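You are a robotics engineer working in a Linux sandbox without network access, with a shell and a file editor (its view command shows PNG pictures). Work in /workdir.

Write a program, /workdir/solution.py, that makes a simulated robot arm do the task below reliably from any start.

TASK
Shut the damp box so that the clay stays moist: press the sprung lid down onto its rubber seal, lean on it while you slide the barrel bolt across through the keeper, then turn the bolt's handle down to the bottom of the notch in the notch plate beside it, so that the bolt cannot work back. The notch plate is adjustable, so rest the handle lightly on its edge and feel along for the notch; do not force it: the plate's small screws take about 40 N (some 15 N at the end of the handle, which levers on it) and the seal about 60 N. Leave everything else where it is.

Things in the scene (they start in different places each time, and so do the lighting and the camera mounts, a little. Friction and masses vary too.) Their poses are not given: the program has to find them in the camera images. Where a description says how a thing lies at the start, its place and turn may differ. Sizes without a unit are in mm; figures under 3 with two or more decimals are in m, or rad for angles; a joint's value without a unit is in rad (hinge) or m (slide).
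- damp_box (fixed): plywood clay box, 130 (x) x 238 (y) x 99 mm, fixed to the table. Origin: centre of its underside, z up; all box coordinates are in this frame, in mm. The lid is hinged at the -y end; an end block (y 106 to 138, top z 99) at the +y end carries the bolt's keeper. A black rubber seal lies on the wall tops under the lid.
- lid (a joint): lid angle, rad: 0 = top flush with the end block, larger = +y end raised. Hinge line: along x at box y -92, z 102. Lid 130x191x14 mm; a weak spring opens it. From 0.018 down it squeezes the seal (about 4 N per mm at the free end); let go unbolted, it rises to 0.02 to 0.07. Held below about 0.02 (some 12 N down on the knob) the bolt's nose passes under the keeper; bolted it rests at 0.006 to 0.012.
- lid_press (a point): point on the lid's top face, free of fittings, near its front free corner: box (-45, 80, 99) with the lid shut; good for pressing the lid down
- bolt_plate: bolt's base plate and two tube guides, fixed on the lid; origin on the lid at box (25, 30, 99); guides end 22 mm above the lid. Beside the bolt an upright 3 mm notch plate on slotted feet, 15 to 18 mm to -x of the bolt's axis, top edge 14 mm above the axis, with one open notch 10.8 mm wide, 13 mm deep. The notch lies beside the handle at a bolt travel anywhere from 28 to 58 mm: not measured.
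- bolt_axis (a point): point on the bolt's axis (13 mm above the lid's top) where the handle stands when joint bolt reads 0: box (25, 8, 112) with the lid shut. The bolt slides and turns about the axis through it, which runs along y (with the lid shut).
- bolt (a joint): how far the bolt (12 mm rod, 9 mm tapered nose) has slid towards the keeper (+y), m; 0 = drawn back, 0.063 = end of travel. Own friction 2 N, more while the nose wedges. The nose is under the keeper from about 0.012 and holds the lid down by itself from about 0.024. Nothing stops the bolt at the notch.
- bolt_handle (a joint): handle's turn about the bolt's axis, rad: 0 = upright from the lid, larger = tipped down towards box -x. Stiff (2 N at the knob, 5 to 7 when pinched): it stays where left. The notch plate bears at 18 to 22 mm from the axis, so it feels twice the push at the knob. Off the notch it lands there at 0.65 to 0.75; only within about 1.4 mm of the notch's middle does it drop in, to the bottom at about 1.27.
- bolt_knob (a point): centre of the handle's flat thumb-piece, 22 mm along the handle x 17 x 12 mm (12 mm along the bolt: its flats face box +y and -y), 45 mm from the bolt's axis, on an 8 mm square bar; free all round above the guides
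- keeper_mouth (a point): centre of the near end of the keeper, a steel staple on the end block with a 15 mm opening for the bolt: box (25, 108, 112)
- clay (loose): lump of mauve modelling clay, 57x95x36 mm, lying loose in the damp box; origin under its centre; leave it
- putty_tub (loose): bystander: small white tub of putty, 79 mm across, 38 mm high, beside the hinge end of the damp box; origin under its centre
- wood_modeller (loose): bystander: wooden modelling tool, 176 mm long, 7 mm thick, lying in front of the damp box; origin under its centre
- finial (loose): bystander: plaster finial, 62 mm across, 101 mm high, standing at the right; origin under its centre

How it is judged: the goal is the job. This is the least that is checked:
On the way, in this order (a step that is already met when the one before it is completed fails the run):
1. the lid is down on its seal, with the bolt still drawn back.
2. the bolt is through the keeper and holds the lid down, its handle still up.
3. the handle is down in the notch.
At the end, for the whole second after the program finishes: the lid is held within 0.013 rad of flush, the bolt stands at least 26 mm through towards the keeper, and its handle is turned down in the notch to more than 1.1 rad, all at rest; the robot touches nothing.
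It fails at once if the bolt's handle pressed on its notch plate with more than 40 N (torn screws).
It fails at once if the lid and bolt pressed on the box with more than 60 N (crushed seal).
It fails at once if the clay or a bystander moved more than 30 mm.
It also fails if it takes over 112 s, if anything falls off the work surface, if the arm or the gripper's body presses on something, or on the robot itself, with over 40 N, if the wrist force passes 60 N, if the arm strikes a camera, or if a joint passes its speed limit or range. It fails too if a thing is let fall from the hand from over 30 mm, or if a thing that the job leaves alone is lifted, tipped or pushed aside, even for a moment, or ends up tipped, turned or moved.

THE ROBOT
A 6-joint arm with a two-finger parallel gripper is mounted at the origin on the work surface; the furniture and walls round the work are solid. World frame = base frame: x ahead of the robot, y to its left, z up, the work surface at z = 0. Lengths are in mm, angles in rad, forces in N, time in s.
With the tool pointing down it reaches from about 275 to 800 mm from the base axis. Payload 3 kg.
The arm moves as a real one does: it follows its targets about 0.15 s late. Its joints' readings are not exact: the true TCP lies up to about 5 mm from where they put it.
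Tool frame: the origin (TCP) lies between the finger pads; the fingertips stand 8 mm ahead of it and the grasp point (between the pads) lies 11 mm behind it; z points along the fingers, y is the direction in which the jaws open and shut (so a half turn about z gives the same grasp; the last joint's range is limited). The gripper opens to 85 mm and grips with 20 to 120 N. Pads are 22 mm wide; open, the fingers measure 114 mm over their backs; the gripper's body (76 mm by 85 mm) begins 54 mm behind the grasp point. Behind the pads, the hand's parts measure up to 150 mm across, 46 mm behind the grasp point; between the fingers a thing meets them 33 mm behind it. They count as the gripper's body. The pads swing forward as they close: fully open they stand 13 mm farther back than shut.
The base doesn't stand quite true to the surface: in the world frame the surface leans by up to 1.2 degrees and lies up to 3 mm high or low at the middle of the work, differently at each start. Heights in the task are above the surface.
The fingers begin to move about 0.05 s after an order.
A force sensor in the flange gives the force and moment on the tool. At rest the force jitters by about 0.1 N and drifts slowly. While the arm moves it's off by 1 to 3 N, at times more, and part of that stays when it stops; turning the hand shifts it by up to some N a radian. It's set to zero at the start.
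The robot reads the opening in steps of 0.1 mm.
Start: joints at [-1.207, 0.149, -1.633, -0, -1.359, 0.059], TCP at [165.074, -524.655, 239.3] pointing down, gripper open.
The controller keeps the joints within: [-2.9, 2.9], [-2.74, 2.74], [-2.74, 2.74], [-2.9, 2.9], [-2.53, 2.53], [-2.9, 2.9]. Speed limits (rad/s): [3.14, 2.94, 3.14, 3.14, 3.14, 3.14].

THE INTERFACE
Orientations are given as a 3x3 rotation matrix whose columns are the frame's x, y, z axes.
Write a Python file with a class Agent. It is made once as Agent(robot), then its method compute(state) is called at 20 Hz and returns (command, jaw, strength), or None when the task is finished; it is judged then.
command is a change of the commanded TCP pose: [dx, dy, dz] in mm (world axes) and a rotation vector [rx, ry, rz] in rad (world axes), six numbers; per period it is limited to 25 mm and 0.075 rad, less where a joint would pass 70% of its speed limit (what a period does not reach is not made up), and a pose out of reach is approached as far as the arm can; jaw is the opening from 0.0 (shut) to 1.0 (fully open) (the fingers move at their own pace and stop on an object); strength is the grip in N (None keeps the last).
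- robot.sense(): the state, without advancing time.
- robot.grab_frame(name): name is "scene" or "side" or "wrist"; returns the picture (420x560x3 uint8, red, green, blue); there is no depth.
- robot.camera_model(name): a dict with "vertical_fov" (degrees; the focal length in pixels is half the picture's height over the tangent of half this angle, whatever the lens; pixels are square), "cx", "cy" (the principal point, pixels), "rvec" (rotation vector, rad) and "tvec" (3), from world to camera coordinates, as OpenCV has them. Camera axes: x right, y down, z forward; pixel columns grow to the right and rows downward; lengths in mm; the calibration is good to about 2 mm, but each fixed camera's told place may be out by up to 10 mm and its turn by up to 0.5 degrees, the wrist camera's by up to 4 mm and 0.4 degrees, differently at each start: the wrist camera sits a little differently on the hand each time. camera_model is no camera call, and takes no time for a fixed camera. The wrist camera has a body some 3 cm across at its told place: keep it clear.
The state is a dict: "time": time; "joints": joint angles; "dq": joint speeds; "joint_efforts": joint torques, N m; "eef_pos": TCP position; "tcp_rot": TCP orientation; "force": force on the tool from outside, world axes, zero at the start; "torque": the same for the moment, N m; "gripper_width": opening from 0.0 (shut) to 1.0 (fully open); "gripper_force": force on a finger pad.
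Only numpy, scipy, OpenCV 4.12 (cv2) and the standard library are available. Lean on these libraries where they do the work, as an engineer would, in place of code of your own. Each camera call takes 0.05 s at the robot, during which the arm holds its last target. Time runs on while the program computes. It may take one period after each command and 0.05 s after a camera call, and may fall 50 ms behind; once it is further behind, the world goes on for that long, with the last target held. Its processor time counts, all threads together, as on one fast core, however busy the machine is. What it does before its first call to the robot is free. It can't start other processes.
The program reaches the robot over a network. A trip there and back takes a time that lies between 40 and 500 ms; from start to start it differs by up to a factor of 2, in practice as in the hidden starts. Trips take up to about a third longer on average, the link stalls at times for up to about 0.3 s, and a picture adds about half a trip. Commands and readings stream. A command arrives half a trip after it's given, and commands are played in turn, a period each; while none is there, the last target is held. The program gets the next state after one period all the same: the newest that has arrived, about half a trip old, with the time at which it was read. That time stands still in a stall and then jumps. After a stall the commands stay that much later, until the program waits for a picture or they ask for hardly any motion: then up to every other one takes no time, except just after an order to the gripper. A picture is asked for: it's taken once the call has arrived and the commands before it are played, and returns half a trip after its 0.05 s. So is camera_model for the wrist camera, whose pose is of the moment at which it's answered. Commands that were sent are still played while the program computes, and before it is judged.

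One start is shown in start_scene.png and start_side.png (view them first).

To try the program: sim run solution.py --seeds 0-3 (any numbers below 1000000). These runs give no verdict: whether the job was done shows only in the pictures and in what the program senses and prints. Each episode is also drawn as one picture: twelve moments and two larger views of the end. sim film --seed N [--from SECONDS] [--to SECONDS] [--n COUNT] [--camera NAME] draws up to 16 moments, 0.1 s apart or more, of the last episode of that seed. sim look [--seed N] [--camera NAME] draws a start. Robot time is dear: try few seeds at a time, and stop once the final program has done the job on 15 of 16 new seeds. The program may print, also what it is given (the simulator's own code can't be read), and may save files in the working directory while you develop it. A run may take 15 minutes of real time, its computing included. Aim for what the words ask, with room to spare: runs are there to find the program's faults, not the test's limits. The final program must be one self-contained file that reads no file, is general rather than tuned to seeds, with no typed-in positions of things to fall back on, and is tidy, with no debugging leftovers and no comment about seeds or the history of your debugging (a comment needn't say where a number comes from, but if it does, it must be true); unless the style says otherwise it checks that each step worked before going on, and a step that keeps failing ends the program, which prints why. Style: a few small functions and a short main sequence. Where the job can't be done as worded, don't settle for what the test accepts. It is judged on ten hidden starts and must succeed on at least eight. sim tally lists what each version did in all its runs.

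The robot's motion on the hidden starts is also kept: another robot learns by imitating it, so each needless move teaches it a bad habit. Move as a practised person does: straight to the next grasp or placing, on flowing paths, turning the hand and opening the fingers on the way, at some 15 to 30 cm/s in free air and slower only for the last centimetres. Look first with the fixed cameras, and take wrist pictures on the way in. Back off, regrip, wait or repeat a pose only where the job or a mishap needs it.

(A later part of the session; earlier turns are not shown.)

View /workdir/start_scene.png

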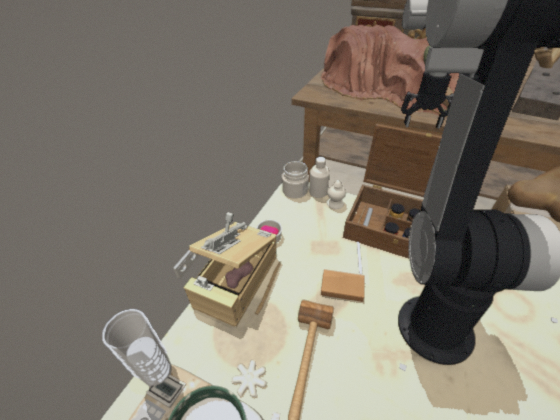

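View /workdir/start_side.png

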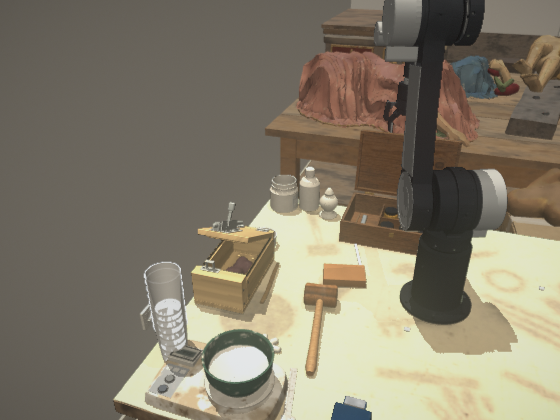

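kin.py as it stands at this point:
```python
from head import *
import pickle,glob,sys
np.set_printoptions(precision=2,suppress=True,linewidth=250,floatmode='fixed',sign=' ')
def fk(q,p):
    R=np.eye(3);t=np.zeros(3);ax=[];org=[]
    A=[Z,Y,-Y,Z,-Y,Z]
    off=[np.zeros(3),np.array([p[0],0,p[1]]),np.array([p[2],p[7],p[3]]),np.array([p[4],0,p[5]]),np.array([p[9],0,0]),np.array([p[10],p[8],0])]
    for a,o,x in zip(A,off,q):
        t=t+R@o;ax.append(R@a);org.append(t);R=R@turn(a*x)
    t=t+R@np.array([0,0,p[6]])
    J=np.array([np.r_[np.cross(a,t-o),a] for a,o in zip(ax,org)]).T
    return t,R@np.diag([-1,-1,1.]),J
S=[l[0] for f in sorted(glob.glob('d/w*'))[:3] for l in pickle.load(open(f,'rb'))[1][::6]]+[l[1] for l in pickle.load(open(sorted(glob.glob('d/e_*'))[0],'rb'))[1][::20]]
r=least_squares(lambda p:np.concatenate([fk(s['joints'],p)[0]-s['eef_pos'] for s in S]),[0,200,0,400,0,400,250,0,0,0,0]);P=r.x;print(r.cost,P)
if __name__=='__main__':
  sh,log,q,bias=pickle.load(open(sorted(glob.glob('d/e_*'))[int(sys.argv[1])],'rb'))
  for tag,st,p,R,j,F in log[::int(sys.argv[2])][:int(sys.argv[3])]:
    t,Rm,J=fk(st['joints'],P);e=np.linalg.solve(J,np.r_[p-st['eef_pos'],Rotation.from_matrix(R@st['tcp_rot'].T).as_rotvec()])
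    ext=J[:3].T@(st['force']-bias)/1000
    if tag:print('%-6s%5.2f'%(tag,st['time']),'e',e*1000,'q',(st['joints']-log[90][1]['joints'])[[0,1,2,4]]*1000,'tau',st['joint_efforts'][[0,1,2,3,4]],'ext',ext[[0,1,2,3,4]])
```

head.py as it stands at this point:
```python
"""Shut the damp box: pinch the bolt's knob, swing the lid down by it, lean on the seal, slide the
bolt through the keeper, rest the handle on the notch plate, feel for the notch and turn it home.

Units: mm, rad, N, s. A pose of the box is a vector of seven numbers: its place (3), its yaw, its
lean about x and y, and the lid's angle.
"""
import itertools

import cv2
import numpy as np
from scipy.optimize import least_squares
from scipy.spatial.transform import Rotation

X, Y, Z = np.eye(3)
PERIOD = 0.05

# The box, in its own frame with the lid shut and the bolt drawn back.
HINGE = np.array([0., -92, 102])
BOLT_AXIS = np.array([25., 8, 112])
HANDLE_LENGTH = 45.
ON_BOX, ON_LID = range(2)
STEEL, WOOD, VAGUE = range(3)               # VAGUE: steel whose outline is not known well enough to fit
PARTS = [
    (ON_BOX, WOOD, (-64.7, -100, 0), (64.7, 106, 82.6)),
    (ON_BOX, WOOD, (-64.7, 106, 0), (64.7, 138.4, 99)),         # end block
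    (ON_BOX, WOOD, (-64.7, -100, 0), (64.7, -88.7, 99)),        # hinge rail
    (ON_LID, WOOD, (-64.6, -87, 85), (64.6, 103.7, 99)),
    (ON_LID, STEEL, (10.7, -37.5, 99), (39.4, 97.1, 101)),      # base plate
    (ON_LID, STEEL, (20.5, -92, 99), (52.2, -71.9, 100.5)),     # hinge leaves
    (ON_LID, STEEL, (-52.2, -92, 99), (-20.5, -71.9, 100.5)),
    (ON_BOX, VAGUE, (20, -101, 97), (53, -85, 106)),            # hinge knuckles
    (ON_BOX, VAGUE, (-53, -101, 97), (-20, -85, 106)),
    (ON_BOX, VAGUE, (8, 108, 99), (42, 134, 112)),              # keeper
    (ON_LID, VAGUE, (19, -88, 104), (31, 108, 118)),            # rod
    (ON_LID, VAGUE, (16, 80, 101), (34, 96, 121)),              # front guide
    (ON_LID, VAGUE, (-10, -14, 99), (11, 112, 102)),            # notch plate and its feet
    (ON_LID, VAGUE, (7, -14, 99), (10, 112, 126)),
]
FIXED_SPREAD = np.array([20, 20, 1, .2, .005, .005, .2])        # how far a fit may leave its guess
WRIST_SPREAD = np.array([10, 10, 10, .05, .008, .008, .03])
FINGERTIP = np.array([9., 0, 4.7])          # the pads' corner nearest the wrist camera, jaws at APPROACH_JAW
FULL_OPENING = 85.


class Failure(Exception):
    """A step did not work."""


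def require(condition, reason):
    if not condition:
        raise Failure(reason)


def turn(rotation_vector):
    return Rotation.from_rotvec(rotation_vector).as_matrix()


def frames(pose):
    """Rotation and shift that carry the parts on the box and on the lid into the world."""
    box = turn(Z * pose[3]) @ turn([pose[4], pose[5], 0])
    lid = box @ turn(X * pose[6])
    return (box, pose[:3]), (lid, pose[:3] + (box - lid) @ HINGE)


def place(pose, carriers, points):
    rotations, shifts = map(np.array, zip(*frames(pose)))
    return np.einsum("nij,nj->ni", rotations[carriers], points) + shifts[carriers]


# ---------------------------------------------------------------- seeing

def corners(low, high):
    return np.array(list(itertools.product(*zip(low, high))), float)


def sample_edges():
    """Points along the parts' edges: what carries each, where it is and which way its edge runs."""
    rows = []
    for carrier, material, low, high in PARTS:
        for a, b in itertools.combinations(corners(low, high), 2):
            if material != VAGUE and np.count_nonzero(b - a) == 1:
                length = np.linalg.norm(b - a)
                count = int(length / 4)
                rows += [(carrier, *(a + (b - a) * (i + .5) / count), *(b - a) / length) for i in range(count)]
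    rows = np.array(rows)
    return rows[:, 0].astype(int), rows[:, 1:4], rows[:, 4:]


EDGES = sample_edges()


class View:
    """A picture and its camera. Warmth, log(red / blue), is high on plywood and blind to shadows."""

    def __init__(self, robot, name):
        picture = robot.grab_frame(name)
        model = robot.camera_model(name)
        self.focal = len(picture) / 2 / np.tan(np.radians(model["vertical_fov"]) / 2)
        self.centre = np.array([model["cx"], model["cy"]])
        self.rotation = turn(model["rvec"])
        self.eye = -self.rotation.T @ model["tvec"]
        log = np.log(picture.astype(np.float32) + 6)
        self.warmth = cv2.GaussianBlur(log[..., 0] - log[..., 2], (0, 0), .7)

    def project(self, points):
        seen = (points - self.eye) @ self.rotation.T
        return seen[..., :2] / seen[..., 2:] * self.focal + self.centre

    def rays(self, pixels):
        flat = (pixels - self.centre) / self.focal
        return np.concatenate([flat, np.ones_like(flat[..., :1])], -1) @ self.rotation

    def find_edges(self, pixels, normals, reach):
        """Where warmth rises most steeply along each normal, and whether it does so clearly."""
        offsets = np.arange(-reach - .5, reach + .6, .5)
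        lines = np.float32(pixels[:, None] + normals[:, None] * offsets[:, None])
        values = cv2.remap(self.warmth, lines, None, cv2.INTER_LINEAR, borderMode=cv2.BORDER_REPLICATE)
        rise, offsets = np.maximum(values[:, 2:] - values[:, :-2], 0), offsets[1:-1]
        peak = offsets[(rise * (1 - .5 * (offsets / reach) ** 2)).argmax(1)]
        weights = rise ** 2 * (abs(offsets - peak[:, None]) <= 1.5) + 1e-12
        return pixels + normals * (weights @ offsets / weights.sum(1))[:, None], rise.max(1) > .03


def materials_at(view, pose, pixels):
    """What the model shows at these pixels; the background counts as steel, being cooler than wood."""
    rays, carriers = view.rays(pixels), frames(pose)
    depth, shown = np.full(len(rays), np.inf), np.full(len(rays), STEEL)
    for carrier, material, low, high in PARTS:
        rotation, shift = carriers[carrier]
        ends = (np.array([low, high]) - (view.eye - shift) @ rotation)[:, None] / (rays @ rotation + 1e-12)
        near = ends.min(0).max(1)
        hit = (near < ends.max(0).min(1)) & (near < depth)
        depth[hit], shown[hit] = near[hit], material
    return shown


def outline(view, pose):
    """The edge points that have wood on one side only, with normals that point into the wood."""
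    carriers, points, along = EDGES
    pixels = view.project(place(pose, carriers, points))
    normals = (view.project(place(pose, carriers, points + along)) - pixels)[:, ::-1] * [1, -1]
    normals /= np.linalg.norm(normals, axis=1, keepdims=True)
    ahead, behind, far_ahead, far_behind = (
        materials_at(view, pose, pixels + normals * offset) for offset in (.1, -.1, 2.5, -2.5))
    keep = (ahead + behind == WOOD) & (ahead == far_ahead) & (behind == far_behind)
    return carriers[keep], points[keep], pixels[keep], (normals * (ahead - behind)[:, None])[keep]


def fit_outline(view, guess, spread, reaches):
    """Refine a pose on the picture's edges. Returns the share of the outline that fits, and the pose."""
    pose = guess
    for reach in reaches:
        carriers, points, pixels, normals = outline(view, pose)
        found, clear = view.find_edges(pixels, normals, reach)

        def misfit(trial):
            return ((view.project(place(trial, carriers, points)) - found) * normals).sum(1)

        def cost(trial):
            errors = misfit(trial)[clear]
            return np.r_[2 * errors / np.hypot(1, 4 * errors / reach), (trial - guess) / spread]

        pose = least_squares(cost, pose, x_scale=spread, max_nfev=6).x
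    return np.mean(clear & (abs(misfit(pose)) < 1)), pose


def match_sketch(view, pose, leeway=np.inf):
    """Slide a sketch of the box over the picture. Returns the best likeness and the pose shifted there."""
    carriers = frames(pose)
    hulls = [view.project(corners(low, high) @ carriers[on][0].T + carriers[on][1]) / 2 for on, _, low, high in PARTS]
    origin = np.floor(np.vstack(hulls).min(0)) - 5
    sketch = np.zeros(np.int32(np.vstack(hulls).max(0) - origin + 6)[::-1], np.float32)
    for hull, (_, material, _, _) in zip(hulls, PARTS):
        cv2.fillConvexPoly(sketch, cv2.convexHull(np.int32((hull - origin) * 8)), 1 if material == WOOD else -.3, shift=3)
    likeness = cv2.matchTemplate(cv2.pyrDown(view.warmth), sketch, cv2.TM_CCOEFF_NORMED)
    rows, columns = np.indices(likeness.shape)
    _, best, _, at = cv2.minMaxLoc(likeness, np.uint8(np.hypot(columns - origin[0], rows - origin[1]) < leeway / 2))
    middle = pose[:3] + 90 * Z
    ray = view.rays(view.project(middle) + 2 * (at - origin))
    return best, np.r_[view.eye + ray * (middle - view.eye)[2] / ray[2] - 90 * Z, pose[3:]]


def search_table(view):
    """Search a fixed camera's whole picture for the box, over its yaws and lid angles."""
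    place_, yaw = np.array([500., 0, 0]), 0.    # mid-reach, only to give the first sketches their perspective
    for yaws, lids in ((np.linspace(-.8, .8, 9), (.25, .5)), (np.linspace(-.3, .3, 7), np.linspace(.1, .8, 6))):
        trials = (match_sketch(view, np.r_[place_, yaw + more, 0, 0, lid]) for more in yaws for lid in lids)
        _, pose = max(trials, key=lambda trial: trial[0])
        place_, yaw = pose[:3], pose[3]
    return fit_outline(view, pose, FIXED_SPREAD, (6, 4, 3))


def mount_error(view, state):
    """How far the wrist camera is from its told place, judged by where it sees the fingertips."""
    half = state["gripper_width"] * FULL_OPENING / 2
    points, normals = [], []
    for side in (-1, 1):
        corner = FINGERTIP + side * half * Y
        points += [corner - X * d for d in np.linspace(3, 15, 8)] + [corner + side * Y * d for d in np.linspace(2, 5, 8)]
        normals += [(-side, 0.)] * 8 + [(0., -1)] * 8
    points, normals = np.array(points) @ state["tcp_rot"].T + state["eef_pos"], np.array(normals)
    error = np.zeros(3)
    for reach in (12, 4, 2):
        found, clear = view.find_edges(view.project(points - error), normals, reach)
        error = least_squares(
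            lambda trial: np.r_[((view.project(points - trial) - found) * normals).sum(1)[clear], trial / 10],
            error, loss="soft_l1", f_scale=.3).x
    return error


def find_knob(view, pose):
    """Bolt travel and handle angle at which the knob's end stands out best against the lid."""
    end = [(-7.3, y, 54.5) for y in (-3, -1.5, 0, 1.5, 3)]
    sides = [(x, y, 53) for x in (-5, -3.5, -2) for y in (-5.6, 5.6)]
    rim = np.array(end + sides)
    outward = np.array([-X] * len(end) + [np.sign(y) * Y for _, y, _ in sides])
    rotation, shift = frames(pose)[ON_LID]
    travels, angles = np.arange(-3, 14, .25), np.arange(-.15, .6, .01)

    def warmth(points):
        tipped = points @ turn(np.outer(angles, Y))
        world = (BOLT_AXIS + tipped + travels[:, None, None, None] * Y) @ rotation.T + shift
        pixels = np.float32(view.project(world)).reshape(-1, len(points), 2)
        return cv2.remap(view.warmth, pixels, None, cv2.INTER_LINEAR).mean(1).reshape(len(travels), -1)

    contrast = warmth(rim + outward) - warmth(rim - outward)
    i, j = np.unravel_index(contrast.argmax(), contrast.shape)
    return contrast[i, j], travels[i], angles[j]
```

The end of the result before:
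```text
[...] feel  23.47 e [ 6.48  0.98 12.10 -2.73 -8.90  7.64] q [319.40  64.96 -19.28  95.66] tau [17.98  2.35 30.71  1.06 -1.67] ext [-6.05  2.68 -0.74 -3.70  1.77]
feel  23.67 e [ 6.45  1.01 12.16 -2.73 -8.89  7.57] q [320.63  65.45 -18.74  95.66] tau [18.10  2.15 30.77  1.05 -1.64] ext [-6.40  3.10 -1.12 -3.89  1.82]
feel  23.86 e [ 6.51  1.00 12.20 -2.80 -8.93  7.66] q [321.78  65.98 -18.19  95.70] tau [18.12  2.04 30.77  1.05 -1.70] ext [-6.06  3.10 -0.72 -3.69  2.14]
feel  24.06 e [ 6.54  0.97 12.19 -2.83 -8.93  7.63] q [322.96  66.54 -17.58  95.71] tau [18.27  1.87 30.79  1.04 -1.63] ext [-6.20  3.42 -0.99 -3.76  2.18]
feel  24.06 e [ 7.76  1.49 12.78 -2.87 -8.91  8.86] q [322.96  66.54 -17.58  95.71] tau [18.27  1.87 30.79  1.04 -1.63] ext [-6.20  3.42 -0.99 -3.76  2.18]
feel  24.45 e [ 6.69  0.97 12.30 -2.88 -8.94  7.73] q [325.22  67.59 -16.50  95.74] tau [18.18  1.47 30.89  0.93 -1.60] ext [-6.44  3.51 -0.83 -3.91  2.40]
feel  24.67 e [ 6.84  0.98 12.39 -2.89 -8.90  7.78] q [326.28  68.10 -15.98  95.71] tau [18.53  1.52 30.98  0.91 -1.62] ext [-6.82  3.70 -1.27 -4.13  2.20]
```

```bash
cd /workdir; cat > t6.py <<'E'
from kin import *
for f in sorted(glob.glob('d/w*')):
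    sh,log=pickle.load(open(f,'rb'));print(f)
    for st,p,R in log[:1]+log[14:60:8]+log[54:60:2]+[(sh[3][4],)+log[59][1:],(sh[3][5],)+log[59][1:]]+log[66::4]+[(sh[4][4],)+log[-1][1:],(sh[4][5],)+log[-1][1:]]:
        t,Rm,J=fk(st['joints'],P);e=np.linalg.solve(J,np.r_[p-st['eef_pos'],Rotation.from_matrix(R@st['tcp_rot'].T).as_rotvec()])
        print('%.2f'%st['time'],'e',e*1000,'dq',st['dq']*1000,'tau',st['joint_efforts'])
E
python3 t6.py | cut -c1-200
```

```text
1.225135877558365e-18 [ -0.00 282.99  -0.00 376.83  -0.00 504.30 310.57  18.08 -50.44   0.00  -0.00]
d/w_1799217984.05.pkl
0.00 e [ 0.73 -0.90 -0.40  0.41 -0.74 -0.64] dq [-0.12  0.23 -1.05  0.06  1.21  0.76] tau [  0.43 -25.19  20.20  -0.69   0.03   0.03]
2.00 e [ 107.79 -112.90  -56.65   57.05  -90.28  -80.18] dq [ 184.81 -195.17  -85.59   91.42 -159.60 -128.43] tau [ 17.71 -56.11   8.10   3.62  -2.91  -0.81]
2.43 e [ 164.76 -101.59  -49.73   74.83  -90.22  -72.22] dq [ 407.02 -253.93  -89.47  197.23 -274.64 -164.79] tau [ 19.90 -47.77   8.98   3.15  -2.10  -0.87]
2.83 e [205.48 -41.58 -25.76  85.83 -44.04 -47.41] dq [ 502.08 -117.52  -20.88  213.10 -154.83 -105.98] tau [ 15.83 -35.37   9.43   3.72  -2.29  -0.82]
3.22 e [208.32  35.85  10.55  84.09  15.00 -44.53] dq [ 553.08    1.95    0.69  225.29   -6.15 -113.10] tau [19.39 12.35 34.11  4.17 -2.29 -0.81]
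3.62 e [126.44  77.15  37.26  51.56  43.19 -45.67] dq [ 409.77  206.38  113.48  167.07   84.07 -146.49] tau [15.50 10.14 32.76  4.09  2.21 -0.80]
4.03 e [ 22.94  25.26  14.37   9.66  11.44 -12.63] dq [166.66 177.40 106.16  71.29  67.94 -88.86] tau [11.08 -1.67 30.83  3.73  1.98 -0.86]
4.03 e [ 22.94  25.26  14.37   9.66  11.44 -12.63] dq [166.66 177.40 106.16  71.29  67.94 -88.86] tau [11.08 -1.67 30.83  3.73  1.98 -0.86]
4.12 e [10.20 12.15  7.16  4.24  6.09 -6.02] dq [104.72 115.56  66.62  45.64  43.92 -58.90] tau [10.09 -5.74 30.90  3.64  1.94 -0.77]
4.22 e [ 3.00  4.27  2.66  1.13  2.82 -1.97] dq [ 39.39  45.80  28.31  17.78  18.73 -24.56] tau [ 9.84 -6.25 31.04  3.53  1.91 -0.76]
4.62 e [ 0.83  1.15 -0.17 -0.18  0.47  0.15] dq [ 0.14  1.78  2.16 -0.70  0.40 -0.49] tau [11.83 -0.12 31.91  3.80  2.09 -0.75]
4.79 e [ 0.84  0.81 -0.32 -0.19  0.33  0.15] dq [ 0.36  1.34  1.83 -0.31 -0.54 -0.26] tau [12.26 -0.22 31.82  3.77  2.11 -0.71]
5.07 e [ 23.13   3.61 -54.66   2.45  61.07  -1.04] dq [ 4.31  0.39 -0.44  0.31 19.04 -0.08] tau [14.50  0.15 26.92  3.82  2.47 -0.73]
5.27 e [ 28.06   5.84 -74.08   3.95  74.82  -1.72] dq [  69.00   13.43 -181.99   26.00  187.61  -23.03] tau [14.30  3.25  1.64  4.21  2.70 -0.96]
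5.49 e [ 10.57   4.40 -23.85   1.61  28.10  -0.54] dq [  77.42   32.08 -175.63   14.37  204.39   -5.48] tau [12.00 -0.33 10.86  3.76  2.07 -0.79]
5.69 e [ 1.22  0.93 -3.05 -0.00  3.80  0.04] dq [ 16.01   6.03 -31.77   2.20  43.93  -0.58] tau [10.94 -2.10 10.94  3.78  1.89 -0.86]
6.08 e [ 0.45  0.78 -0.60 -0.20  0.20  0.12] dq [ 0.28 -0.30 -2.13  0.59  1.66 -0.71] tau [11.20 -1.61  8.82  3.77  2.06 -0.73]
6.29 e [ 0.47  0.77 -0.39 -0.17  0.16  0.13] dq [-0.39 -0.04 -1.37  0.23  0.18  0.74] tau [11.06 -1.68  8.74  3.80  2.08 -0.71]
d/w_1799217984.94.pkl
0.00 e [ 0.57 -0.93 -0.43  0.43 -0.67 -0.49] dq [ 0.53 -0.14 -1.04 -0.24 -0.51  0.27] tau [ -0.10 -34.22  20.22  -0.74   0.00   0.01]
2.28 e [  94.97 -139.72  -76.49   69.28  -94.01  -73.09] dq [  89.85 -120.80  -68.27   62.12  -86.60  -66.95] tau [ 15.76 -57.63   7.34   3.40  -2.83  -0.81]
2.73 e [ 151.19 -160.66  -91.87   95.28 -104.01  -70.96] dq [ 276.42 -299.83 -129.95  172.66 -230.45 -120.69] tau [ 17.53 -52.31   8.05   3.82  -2.72  -0.79]
3.11 e [ 206.59 -129.62  -92.16  111.82  -63.97  -39.64] dq [ 409.17 -269.02 -127.58  221.12 -185.24  -67.82] tau [ 19.07 -43.42   8.29   4.10  -2.48  -0.83]
3.48 e [228.74 -61.46 -76.49 109.70  10.57 -14.14] dq [ 484.45 -143.65 -105.67  234.22  -37.45  -18.76] tau [ 19.02 -35.08   8.60   4.18  -2.18  -0.81]
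3.88 e [169.13  10.38 -37.43  75.35  65.37 -15.14] dq [435.60  -1.10 -63.65 194.45 115.52 -32.34] tau [ 16.65 -26.10   9.35   4.12   2.32  -0.74]
4.31 e [43.90 24.61 -4.45 19.32 28.91 -9.33] dq [233.89 115.26 -15.46 103.88 152.65 -48.76] tau [12.10 12.46  9.23  3.81  2.18 -0.76]
4.31 e [43.90 24.61 -4.45 19.32 28.91 -9.33] dq [233.89 115.26 -15.46 103.88 152.65 -48.76] tau [12.10 12.46  9.23  3.81  2.18 -0.76]
4.42 e [20.49 13.29 -1.65  9.17 14.67 -5.10] dq [159.17  96.85  -8.02  72.56  95.90 -38.25] tau [10.93  5.13  9.58  3.71  2.12 -0.78]
4.50 e [10.36  7.48 -0.86  4.66  8.50 -2.85] dq [107.61  66.44  -3.73  48.49  68.46 -26.75] tau [10.00  3.23  9.52  3.66  2.06 -0.76]
5.07 e [ 0.71  0.82 -0.49 -0.02  0.42 -0.03] dq [-0.55  1.94  0.51 -0.29  0.73 -0.06] tau [11.68  6.56  9.37  3.76  2.17 -0.75]
5.31 e [ 0.70  0.68 -0.51 -0.01  0.28 -0.00] dq [-0.13  0.32 -0.90  0.40  0.67 -0.92] tau [12.30  6.60  9.35  3.79  2.27 -0.79]
5.61 e [ 28.07   8.67 -50.73   2.83  64.48   2.31] dq [-1.04 -0.34 -0.47  0.23 -0.64 -0.28] tau [13.06  6.59  9.35  3.76  2.16 -0.76]
5.81 e [ 40.14  13.44 -73.26   4.72  93.46   3.54] dq [ 50.65  14.14 -91.06   0.03 120.99   0.93] tau [14.20  9.63  4.68  4.26  2.88 -0.63]
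6.01 e [ 24.54  11.43 -41.44   3.10  56.99   2.97] dq [ 103.34   47.62 -179.03   11.39  240.33   -0.17] tau [ 13.51   9.14   7.82   3.75   2.67   0.19]
6.21 e [ 5.90  3.72 -8.98  0.93 14.23  1.76] dq [  66.00   40.73 -104.09   11.82  152.28   10.49] tau [ 10.67   4.19  11.79   3.68   1.93   0.75]
6.69 e [ 0.32  0.70 -1.01  0.03  0.26  0.14] dq [-0.65  0.23  0.08 -0.55  0.43  0.96] tau [ 10.79   4.09   7.41   3.68   2.19   0.82]
6.92 e [ 0.33  0.70 -0.71  0.03  0.20  0.01] dq [ -0.20  -0.09 -11.91  -0.24  -0.37  -0.09] tau [ 10.48   3.61   8.27   3.72   2.12   0.81]
d/w_1799217985.39.pkl
0.00 e [ 0.74 -0.82 -0.31  0.39 -0.80 -0.87] dq [-0.39 -0.51  0.86  0.31 -0.27 -0.43] tau [ -0.22 -25.04  20.23  -0.75   0.01  -0.03]
2.02 e [ 105.56  -94.64  -40.78   51.46  -93.54 -104.92] dq [ 204.73 -188.46  -69.09   95.68 -188.76 -191.44] tau [ 17.05 -53.93   8.73   3.49  -2.84  -0.92]
2.44 e [ 163.35  -79.80  -31.03   68.82  -98.78 -110.55] dq [ 403.77 -204.89  -41.76  170.25 -278.24 -263.96] tau [ 19.62 -46.53   9.24   3.80  -2.92  -0.81]
2.80 e [ 220.94  -27.46   -9.55   86.04  -66.48 -103.73] dq [ 532.27  -78.38    1.17  209.21 -211.52 -241.16] tau [ 20.41 -37.05  16.02   4.03  -2.61  -0.86]
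3.23 e [187.37  63.54  35.78  70.36  -1.91 -82.46] dq [ 538.55  139.12  120.23  205.21  -49.76 -234.34] tau [18.41 15.02 32.58  3.98 -2.47 -0.91]
3.64 e [109.95  84.03  51.47  40.72  19.53 -65.94] dq [ 386.18  247.84  170.13  145.39    0.20 -226.81] tau [14.81  7.02 32.69  3.83  0.08 -0.84]
4.05 e [ 17.49  21.22  14.19   6.15   5.76 -13.55] dq [ 142.97  169.41  113.78   54.18   30.80 -107.18] tau [10.34 -7.15 30.41  3.60  1.83 -0.80]
4.05 e [ 17.49  21.22  14.19   6.15   5.76 -13.55] dq [ 142.97  169.41  113.78   54.18   30.80 -107.18] tau [10.34 -7.15 30.41  3.60  1.83 -0.80]
4.14 e [ 7.05  9.16  6.40  2.28  3.23 -5.74] dq [ 81.22  97.50  66.05  31.39  20.87 -61.63] tau [  9.24 -10.32  30.29   3.45   1.82  -0.84]
4.24 e [ 2.04  3.06  2.18  0.38  1.79 -1.65] dq [ 23.90  30.31  23.06   9.36   9.00 -22.73] tau [ 9.85 -8.70 30.78  3.52  1.78 -0.74]
4.63 e [ 0.98  1.09 -0.18 -0.32  0.49  0.24] dq [-0.41  1.90  1.47  1.09  0.57  0.46] tau [11.51 -3.43 31.56  3.61  1.88 -0.79]
4.90 e [ 0.97  0.71 -0.37 -0.35  0.33  0.26] dq [ 0.10  0.77  1.53  0.18  0.42 -0.36] tau [12.26 -3.42 31.68  3.64  1.91 -0.81]
5.20 e [ 19.38  -3.71 -62.72   1.67  58.87  -2.12] dq [22.35  0.69 -0.21  0.58 58.65 -0.14] tau [13.16 -5.64 14.93  3.75  2.50 -0.82]
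5.39 e [ 21.69  -3.43 -72.91   2.64  66.24  -2.26] dq [  65.12    0.06 -244.03   28.22  203.48   -7.21] tau [ 12.94 -14.01   5.60   3.88   2.28  -0.80]
5.58 e [ 10.92  -0.54 -32.23   1.33  33.19  -1.02] dq [  60.87   -0.07 -181.51    9.32  190.08   -8.32] tau [ 12.31 -17.74   8.21   3.77   2.26  -0.80]
5.79 e [ 1.39  0.23 -3.37 -0.18  3.97  0.09] dq [ 16.77   0.05 -44.37   3.42  45.32  -2.18] tau [ 10.43 -18.44  11.85   3.62   1.58  -0.82]
6.21 e [ 0.58  0.23 -0.56 -0.36  0.26  0.26] dq [ 0.07  0.30 -2.26  0.55  0.72 -0.25] tau [ 10.83 -22.66   8.54   3.67   1.84  -0.76]
6.38 e [ 0.60  0.24 -0.37 -0.35  0.24  0.24] dq [-0.34 -0.28 -0.93 -0.69  0.55 -0.41] tau [ 10.63 -24.28   8.52   3.69   1.93  -0.78]
d/w_1799217985.58.pkl
0.00 e [ 0.80 -1.05 -0.56  0.39 -0.77 -0.81] dq [ 0.07  0.23  0.02  0.32 -0.96  0.14] tau [ -0.51 -25.45  20.13  -0.73  -0.00  -0.01]
2.12 e [ 122.36 -135.84  -78.90   55.45  -98.12 -103.83] dq [ 211.63 -238.66 -122.30   94.25 -183.14 -166.36] tau [ 17.57 -59.48   7.72   3.52  -2.83  -0.86]
2.53 e [ 201.74 -133.89  -75.21   77.80 -111.45 -101.58] dq [ 438.26 -300.88 -126.57  168.11 -279.32 -210.78] tau [ 20.52 -49.45   8.61   3.70  -2.94  -0.82]
2.93 e [262.81 -56.10 -35.15  92.02 -60.92 -62.69] dq [ 632.79 -147.34  -34.12  223.28 -196.67 -142.40] tau [ 22.33 -35.66   9.80   4.13  -2.60  -0.82]
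3.33 e [247.67  58.00  29.35  84.57  14.10 -51.59] dq [ 653.83   82.25   94.36  224.89  -12.58 -135.17] tau [19.97 22.03 35.01  4.15 -2.23 -0.83]
3.72 e [158.01 105.40  61.94  54.86  43.55 -59.86] dq [ 482.42  279.22  189.25  168.45   80.67 -182.05] tau [16.05 11.91 33.21  3.97  2.01 -0.87]
4.12 e [ 30.58  39.36  26.58  10.94  13.26 -18.37] dq [ 204.59  237.82  172.87   74.35   79.54 -119.55] tau [11.01  0.73 31.22  3.67  1.84 -0.81]
4.12 e [ 30.58  39.36  26.58  10.94  13.26 -18.37] dq [ 204.59  237.82  172.87   74.35   79.54 -119.55] tau [11.01  0.73 31.22  3.67  1.84 -0.81]
4.23 e [12.30 18.00 12.16  4.35  6.38 -8.04] dq [122.78 161.56 109.86  44.56  41.03 -76.03] tau [ 9.79 -8.02 29.82  3.64  1.80 -0.76]
4.33 e [ 3.71  6.57  4.68  1.16  3.23 -2.67] dq [ 48.16  70.95  47.48  17.17  20.45 -33.15] tau [  9.32 -10.25  30.12   3.46   1.82  -0.76]
4.75 e [ 0.94  1.39  0.08 -0.23  0.58  0.18] dq [-0.33  2.65  2.77  0.41  0.86 -0.19] tau [11.62 -2.05 31.57  3.72  1.93 -0.76]
4.94 e [ 0.94  0.95 -0.16 -0.20  0.38  0.16] dq [-0.71  1.48  1.59 -0.40  0.31  0.54] tau [12.16 -2.15 31.56  3.71  1.95 -0.77]
5.22 e [ 22.25   1.11 -57.29   2.24  61.20  -1.44] dq [ 0.05 -0.07 -0.39  0.37  8.80  0.49] tau [14.40 -2.06 29.34  3.65  2.16 -0.68]
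5.42 e [ 27.85   2.39 -80.72   3.96  77.61  -1.97] dq [  60.46    3.63 -169.35    9.33  175.86  -35.14] tau [14.03  0.67  0.27  4.67  2.51 -0.80]
5.62 e [ 13.40   3.79 -33.56   1.86  36.85  -0.84] dq [  79.27   22.18 -209.39   11.48  221.09   -6.26] tau [12.41 -1.59  9.76  3.81  2.12 -0.79]
5.83 e [ 1.69  1.08 -3.95  0.03  5.01  0.01] dq [ 23.57   8.43 -50.95   4.52  61.99  -1.71] tau [10.55 -4.01 11.92  3.66  1.60 -0.78]
6.28 e [ 0.49  0.80 -0.43 -0.22  0.25  0.17] dq [ 0.20 -0.37 -1.68 -0.28 -0.24 -0.19] tau [10.84 -3.95  8.53  3.75  1.95 -0.77]
6.47 e [ 0.51  0.79 -0.25 -0.21  0.23  0.18] dq [-0.76 -0.05 -0.98  0.19  1.13  0.16] tau [10.69 -4.21  8.46  3.76  1.95 -0.75]
```

```bash
cd /workdir; cat > tail.py <<'E'


# ---------------------------------------------------------------- moving

def ease(share):
    return share * share * (3 - 2 * share)


def jacobian(joints):
    """TCP motion (mm, rad) per radian of each joint."""
    rotation, at, axes = np.eye(3), np.zeros(3), []
    for (offset, axis), angle in zip(LINKS, joints):
        at = at + rotation @ offset
        axes.append((rotation @ axis, at))
        rotation = rotation @ turn(axis * angle)
    tcp = at + rotation @ Z * TOOL_LENGTH
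    return np.array([np.r_[np.cross(axis, tcp - origin), axis] for axis, origin in axes]).T


class Arm:
    """The newest state, the intended TCP pose, and the commands that carry the arm there."""

    def __init__(self, state):
        self.jaw = APPROACH_JAW
        self.holding = False
        self.play = np.zeros(6)
        self.anchor(state)

    def anchor(self, state):
        """At rest and touching nothing: plan on from the pose that is read, and zero the force."""
        self.state, self.zero = state, state["force"]
        self.position, self.rotation = state["eef_pos"], state["tcp_rot"]

    @property
    def force(self):
        return self.state["force"] - self.zero

    def go(self, position, rotation):
        """One period's command. Under load a joint that reverses sticks until its target has crossed
        a dead band, so while the knob is held that band is crossed quickly."""
        motion = np.r_[position - self.position, Rotation.from_matrix(rotation @ self.rotation.T).as_rotvec()]
        self.position, self.rotation = position, rotation
        per_joint = jacobian(self.state["joints"])
        play = np.clip(self.play + PLAY_GAIN * np.linalg.solve(per_joint, motion), -JOINT_PLAY, JOINT_PLAY)
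        if self.holding:
            motion = motion + per_joint @ (play - self.play)
        self.play = play
        return motion, self.jaw, GRIP

    def drift(self, velocity):
        return self.go(self.position + velocity * PERIOD, self.rotation)

    def wait(self, seconds):
        for _ in ticks(seconds):
            yield self.drift(np.zeros(3))

    def glide(self, position, rotation, speed, leave=0, enter=0):
        """Follow a smooth curve that sets off along `leave` and comes in from `enter`."""
        start = self.rotation
        twist = Rotation.from_matrix(rotation @ start.T).as_rotvec()
        controls = np.array([self.position, self.position + leave, position + enter, position])
        curve = BPoly(controls[:, None], [0, 1])
        u = np.linspace(0, 1, 100)
        lengths = np.r_[0, np.cumsum(np.linalg.norm(np.diff(curve(u), axis=0), axis=1))]
        for share in ticks(lengths[-1] / speed):
            yield self.go(curve(np.interp(ease(share) * lengths[-1], lengths, u)), turn(twist * ease(share)) @ start)


def ticks(seconds):
    """The share of a span of time that has passed after each of its periods."""
    count = max(1, round(seconds / PERIOD))
    return np.arange(1, count + 1) / count


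def grasp_pose(pose, lid, bolt, handle):
    """TCP pose with the knob between the pads and the fingers square to the lid."""
    rotation, shift = frames(np.r_[pose[:6], lid])[ON_LID]
    knob = BOLT_AXIS + bolt * Y + turn(-handle * Y) @ Z * HANDLE_LENGTH
    return rotation @ (knob - GRASP_DEPTH * Z) + shift, rotation @ np.diag([1., -1, -1])


class Bolt:
    """The bolt on the shut lid, as felt through the hand that holds its knob."""

    def __init__(self, arm, pose):
        self.arm = arm
        self.lid, self.shift = frames(np.r_[pose[:6], LID_BOLTED])[ON_LID]

    def knob(self, tcp):
        return (tcp - self.shift) @ self.lid + GRASP_DEPTH * Z - BOLT_AXIS

    @property
    def travel(self):
        return self.knob(self.arm.state["eef_pos"])[1]

    @property
    def angle(self):
        x, _, z = self.knob(self.arm.state["eef_pos"])
        return np.arctan2(-x, z)

    @property
    def axes(self):
        """World directions that turn the handle down, slide the bolt in, and lean on the handle's end."""
        return self.lid @ turn(-self.angle * Y) @ np.diag([-1., 1, -1])

    @property
    def push(self):
        """The hand's push along those directions."""
        return -self.arm.force @ self.axes

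    def move(self, turning, sliding, lean=REST_LEAN):
        """One period at these knob speeds, giving way along the handle."""
        require(np.linalg.norm(self.arm.force) < FORCE_LIMIT, "the bolt takes too much force")
        return self.arm.drift(self.axes @ [turning, sliding, GIVE * (lean - self.push[2])])


# ---------------------------------------------------------------- the job

def find_box(robot):
    for camera in ("scene", "side"):
        fit, pose = search_table(View(robot, camera))
        if fit > GOOD_FIT:
            return pose
    raise Failure("the fixed cameras do not show the box")


def look_closely(robot, arm, guess):
    view = View(robot, "wrist")
    arm.anchor(robot.sense())
    view.eye += mount_error(view, arm.state)
    fit, pose = fit_outline(view, match_sketch(view, guess, 60)[1], WRIST_SPREAD, (8, 5, 3, 2))
    require(fit > GOOD_FIT, "the wrist camera does not show the lid")
    contrast, bolt, handle = find_knob(view, pose)
    require(contrast > .15, "the wrist camera does not show the knob")
    return pose, np.array([pose[6], bolt, handle])


def take_knob(robot, arm, guess):
    position, rotation = grasp_pose(guess, guess[6], 4, .15)
    back = -rotation @ Z
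    yield from arm.glide(position + LOOK_HEIGHT * back, rotation, 200, leave=170 * Z, enter=90 * back)
    yield from arm.wait(.2)
    pose, joints = look_closely(robot, arm, guess)
    yield from arm.glide(*grasp_pose(pose, *joints), 65, enter=20 * back)
    arm.jaw = 0.
    for _ in ticks(2):
        yield from arm.wait(PERIOD)
        if arm.state["gripper_force"] > GRIP / 2:
            break
    require(9 < arm.state["gripper_width"] * FULL_OPENING < 14, "the knob is not between the pads")
    arm.holding = True
    return pose, joints


def shut_lid(arm, pose, joints):
    goal = np.array([.025, 3, min(joints[2], .15)])
    for share in ticks(.6 + 2 * joints[0]):
        require(np.linalg.norm(arm.force) < FORCE_LIMIT, "the lid will not swing down")
        yield arm.go(*grasp_pose(pose, *(joints + (goal - joints) * ease(share))))


def lean_on_seal(arm, bolt):
    for _ in ticks(5):
        if bolt.push[2] > LEAN - 2:
            return
        yield arm.drift(-bolt.lid @ Z * .25 * (LEAN - bolt.push[2]))
    raise Failure("the lid does not come down on its seal")


def slide_bolt(bolt):
    distance, seconds = THROUGH - bolt.travel, 1.6
    for share in ticks(seconds):
        yield bolt.move(0, distance / seconds * 6 * share * (1 - share), LEAN)
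    yield from bolt.arm.wait(.3)
    for _ in ticks(4):
        if bolt.push[2] < REST_LEAN + 4 and bolt.travel > THROUGH - 1.5:
            return
        yield bolt.move(0, THROUGH - bolt.travel)
    raise Failure("the bolt does not go through the keeper")


def rest_handle(bolt):
    distance, seconds, felt = (.56 - bolt.angle) * HANDLE_LENGTH, 1.3, []
    for share in ticks(seconds):
        felt.append(bolt.push[0])
        yield bolt.move(distance / seconds * 6 * share * (1 - share) + 1, THROUGH - bolt.travel)
    for _ in ticks(.3):
        felt.append(bolt.push[0])
        yield bolt.move(2, THROUGH - bolt.travel)
    stiffness = np.median(felt[-12:])
    print("stiffness", stiffness)
    for _ in ticks(8):
        if bolt.push[0] > stiffness + 2:
            return stiffness
        yield bolt.move(2, THROUGH - bolt.travel)


def feel_for_notch(bolt, stiffness):
    edge = bolt.angle
    while bolt.travel < 60 and bolt.angle < edge + .12:
        yield bolt.move(.25 * (stiffness + 4 - bolt.push[0]), np.clip(.5 * (14 - bolt.push[1]), -2, 3))


def seat_handle(bolt, stiffness):
    for _ in ticks(12):
        if bolt.angle > 1.15 and bolt.push[0] > stiffness + 3:
            return
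        yield bolt.move(np.clip(2 * (stiffness + 4 - bolt.push[0]), -1, 8 if bolt.angle < 1.12 else 2), -.15 * bolt.push[1])


def let_go(arm):
    arm.holding, arm.jaw = False, APPROACH_JAW
    yield from arm.wait(.4)
    yield from arm.glide(arm.position + 60 * Z, arm.rotation, 80)
    yield from arm.wait(.3)


def job(robot, arm):
    try:
        pose, joints = yield from take_knob(robot, arm, find_box(robot))
        yield from shut_lid(arm, pose, joints)
        bolt = Bolt(arm, pose)
        yield from lean_on_seal(arm, bolt)
        yield from slide_bolt(bolt)
        stiffness = yield from rest_handle(bolt)
        yield from feel_for_notch(bolt, stiffness)
        yield from seat_handle(bolt, stiffness)
    except Failure as failure:
        print("Stopped:", failure)
    if arm.jaw == 0:
        yield from let_go(arm)


class Agent:
    def __init__(self, robot):
        self.arm = Arm(robot.sense())
        self.commands = job(robot, self.arm)

    def compute(self, state):
        self.arm.state = state
        return next(self.commands, None)
E
python3 - <<'E'
s=open('head.py').read()
s=s.replace("from scipy.optimize","from scipy.interpolate import BPoly\nfrom scipy.optimize")
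s=s.replace("FULL_OPENING = 85.\n",'''FULL_OPENING = 85.
LINKS = [((0, 0, 0), Z), ((0, 0, 283), Y), ((0, 18.1, 376.8), -Y), ((0, 0, 504.3), Z), ((0, 0, 0), -Y), ((0, -50.4, 0), Z)]
TOOL_LENGTH = 310.6
JOINT_PLAY = .004
PLAY_GAIN = 6.
APPROACH_JAW = .45
GRIP = 20.
GRASP_DEPTH = 3.
LOOK_HEIGHT = 52.
GOOD_FIT = .7
LID_BOLTED = .01
LEAN = 19.
REST_LEAN = 3.
GIVE = .1
FORCE_LIMIT = 35.
THROUGH = 28.
''')
open('solution.py','w').write(s+open('tail.py').read())
E
cat > wrap.txt <<'E'


import pickle, time
_Agent = Agent
class _Rec:
    def __init__(s, r): s.r = r; s.shots = []
    def sense(s): return s.r.sense()
    def grab_frame(s, n): s._i = s.r.grab_frame(n); return s._i
    def camera_model(s, n): m = s.r.camera_model(n); s.shots.append((n, s._i, m, None, None, s.r.sense())); return m
class Agent(_Agent):
    def __init__(s, robot): s.rec = _Rec(robot); super().__init__(s.rec); s.log = []; s.keep = {}
    def compute(s, st):
        c = super().compute(st)
        if c is None:
            name = f'/workdir/d/r_{time.time():.2f}.pkl'
            s.rec.grab_frame('wrist'); s.rec.camera_model('wrist')
            pickle.dump((s.rec.shots, s.log, s.keep), open(name, 'wb')); print(name)
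            return None
        g = s.commands; tags = []; L = g.gi_frame.f_locals
        for k in ('pose', 'joints', 'stiffness'):
            if k in L: s.keep[k] = L[k]
        while g.gi_yieldfrom is not None: g = g.gi_yieldfrom; tags.append(g.gi_code.co_name)
        b = L.get('bolt')
        s.log.append(dict(tag=tags[0] if tags else '', st=st, p=s.arm.position, R=s.arm.rotation, F=s.arm.force, c=c[0], b=None if b is None else (b.travel, b.angle, np.hypot(*b.knob(st['eef_pos'])[::2]), *b.push)))
        return c
E
cat > run.sh <<'E'
cat solution.py wrap.txt > dbg.py; sim run dbg.py --seeds $1
E
cat > plot.py <<'E'
import pickle,glob,sys,numpy as np,cv2
from head import frames
def panel(f):
    sh,log,keep=pickle.load(open(f,'rb'));B=frames(keep['pose'])[0][0]
    log=[l for l in log if l['st']['time']>4.5];t=np.array([l['st']['time'] for l in log]);W,H=1800,440
    im=np.full((H,W,3),255,np.uint8);T=max(26,t[-1]);x=lambda t:(t-4.5)/(T-4.5)*(W-40)+30;y=lambda v:H-10-(v+12)*10.
    for v in range(-10,31,5): cv2.line(im,(30,int(y(v))),(W,int(y(v))),(150,)*3 if v==0 else (225,)*3);cv2.putText(im,str(v),(0,int(y(v))+4),0,.4,(0,0,0))
    for s in range(5,int(T)+1): cv2.putText(im,str(s),(int(x(s))-5,H-2),0,.4,(0,0,0))
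    last=''
    for l,tt in zip(log,t):
        if l['tag']!=last: last=l['tag'];cv2.line(im,(int(x(tt)),0),(int(x(tt)),H),(180,)*3);cv2.putText(im,last[:9],(int(x(tt)),12),0,.4,(0,0,0))
    D=np.array([l['b'] if l['b'] else (np.nan,)*3+tuple(-l['F']@B*[-1,1,-1]) for l in log])
    for v,c in((D[:,3],(0,0,255)),(D[:,4],(0,160,0)),(D[:,5],(255,0,0)),(D[:,0]/2,(0,200,200)),(D[:,1]*20,(0,0,0)),((D[:,2]-45)*2,(200,0,200))):
        k=np.isfinite(v);cv2.polylines(im,[np.int32(np.c_[x(t[k]),y(v[k])]*8)],False,c,1,cv2.LINE_AA,3)
    cv2.putText(im,f[-12:]+' red turnF, green slideF, blue leanF, yellow travel/2, black angle*20, magenta (r-45)*2 '+str(np.round(keep['joints'],2)),(40,30),0,.5,(0,0,0))
    return im
fs=sorted(glob.glob('d/r_*'))
cv2.imwrite('m.png',np.vstack([panel(fs[int(a)]) for a in sys.argv[1:]]))
E
sh run.sh 0; python3 plot.py -1
```

View /workdir/m.png

```text
seed 0: ran (44.28 s, 0.2 s of it while the program computed)
  peaks (forces smoothed over 0.04 s; joint_speed as a share of its limit): {'wrist_N': 20.56, 'joint_speed': 0.18}
  printed:
    stiffness 5.316813971238277
    /workdir/d/r_1799218959.70.pkl
seed 0 drawn, picture: /workdir/pics/film_8_0.png
1 run
```

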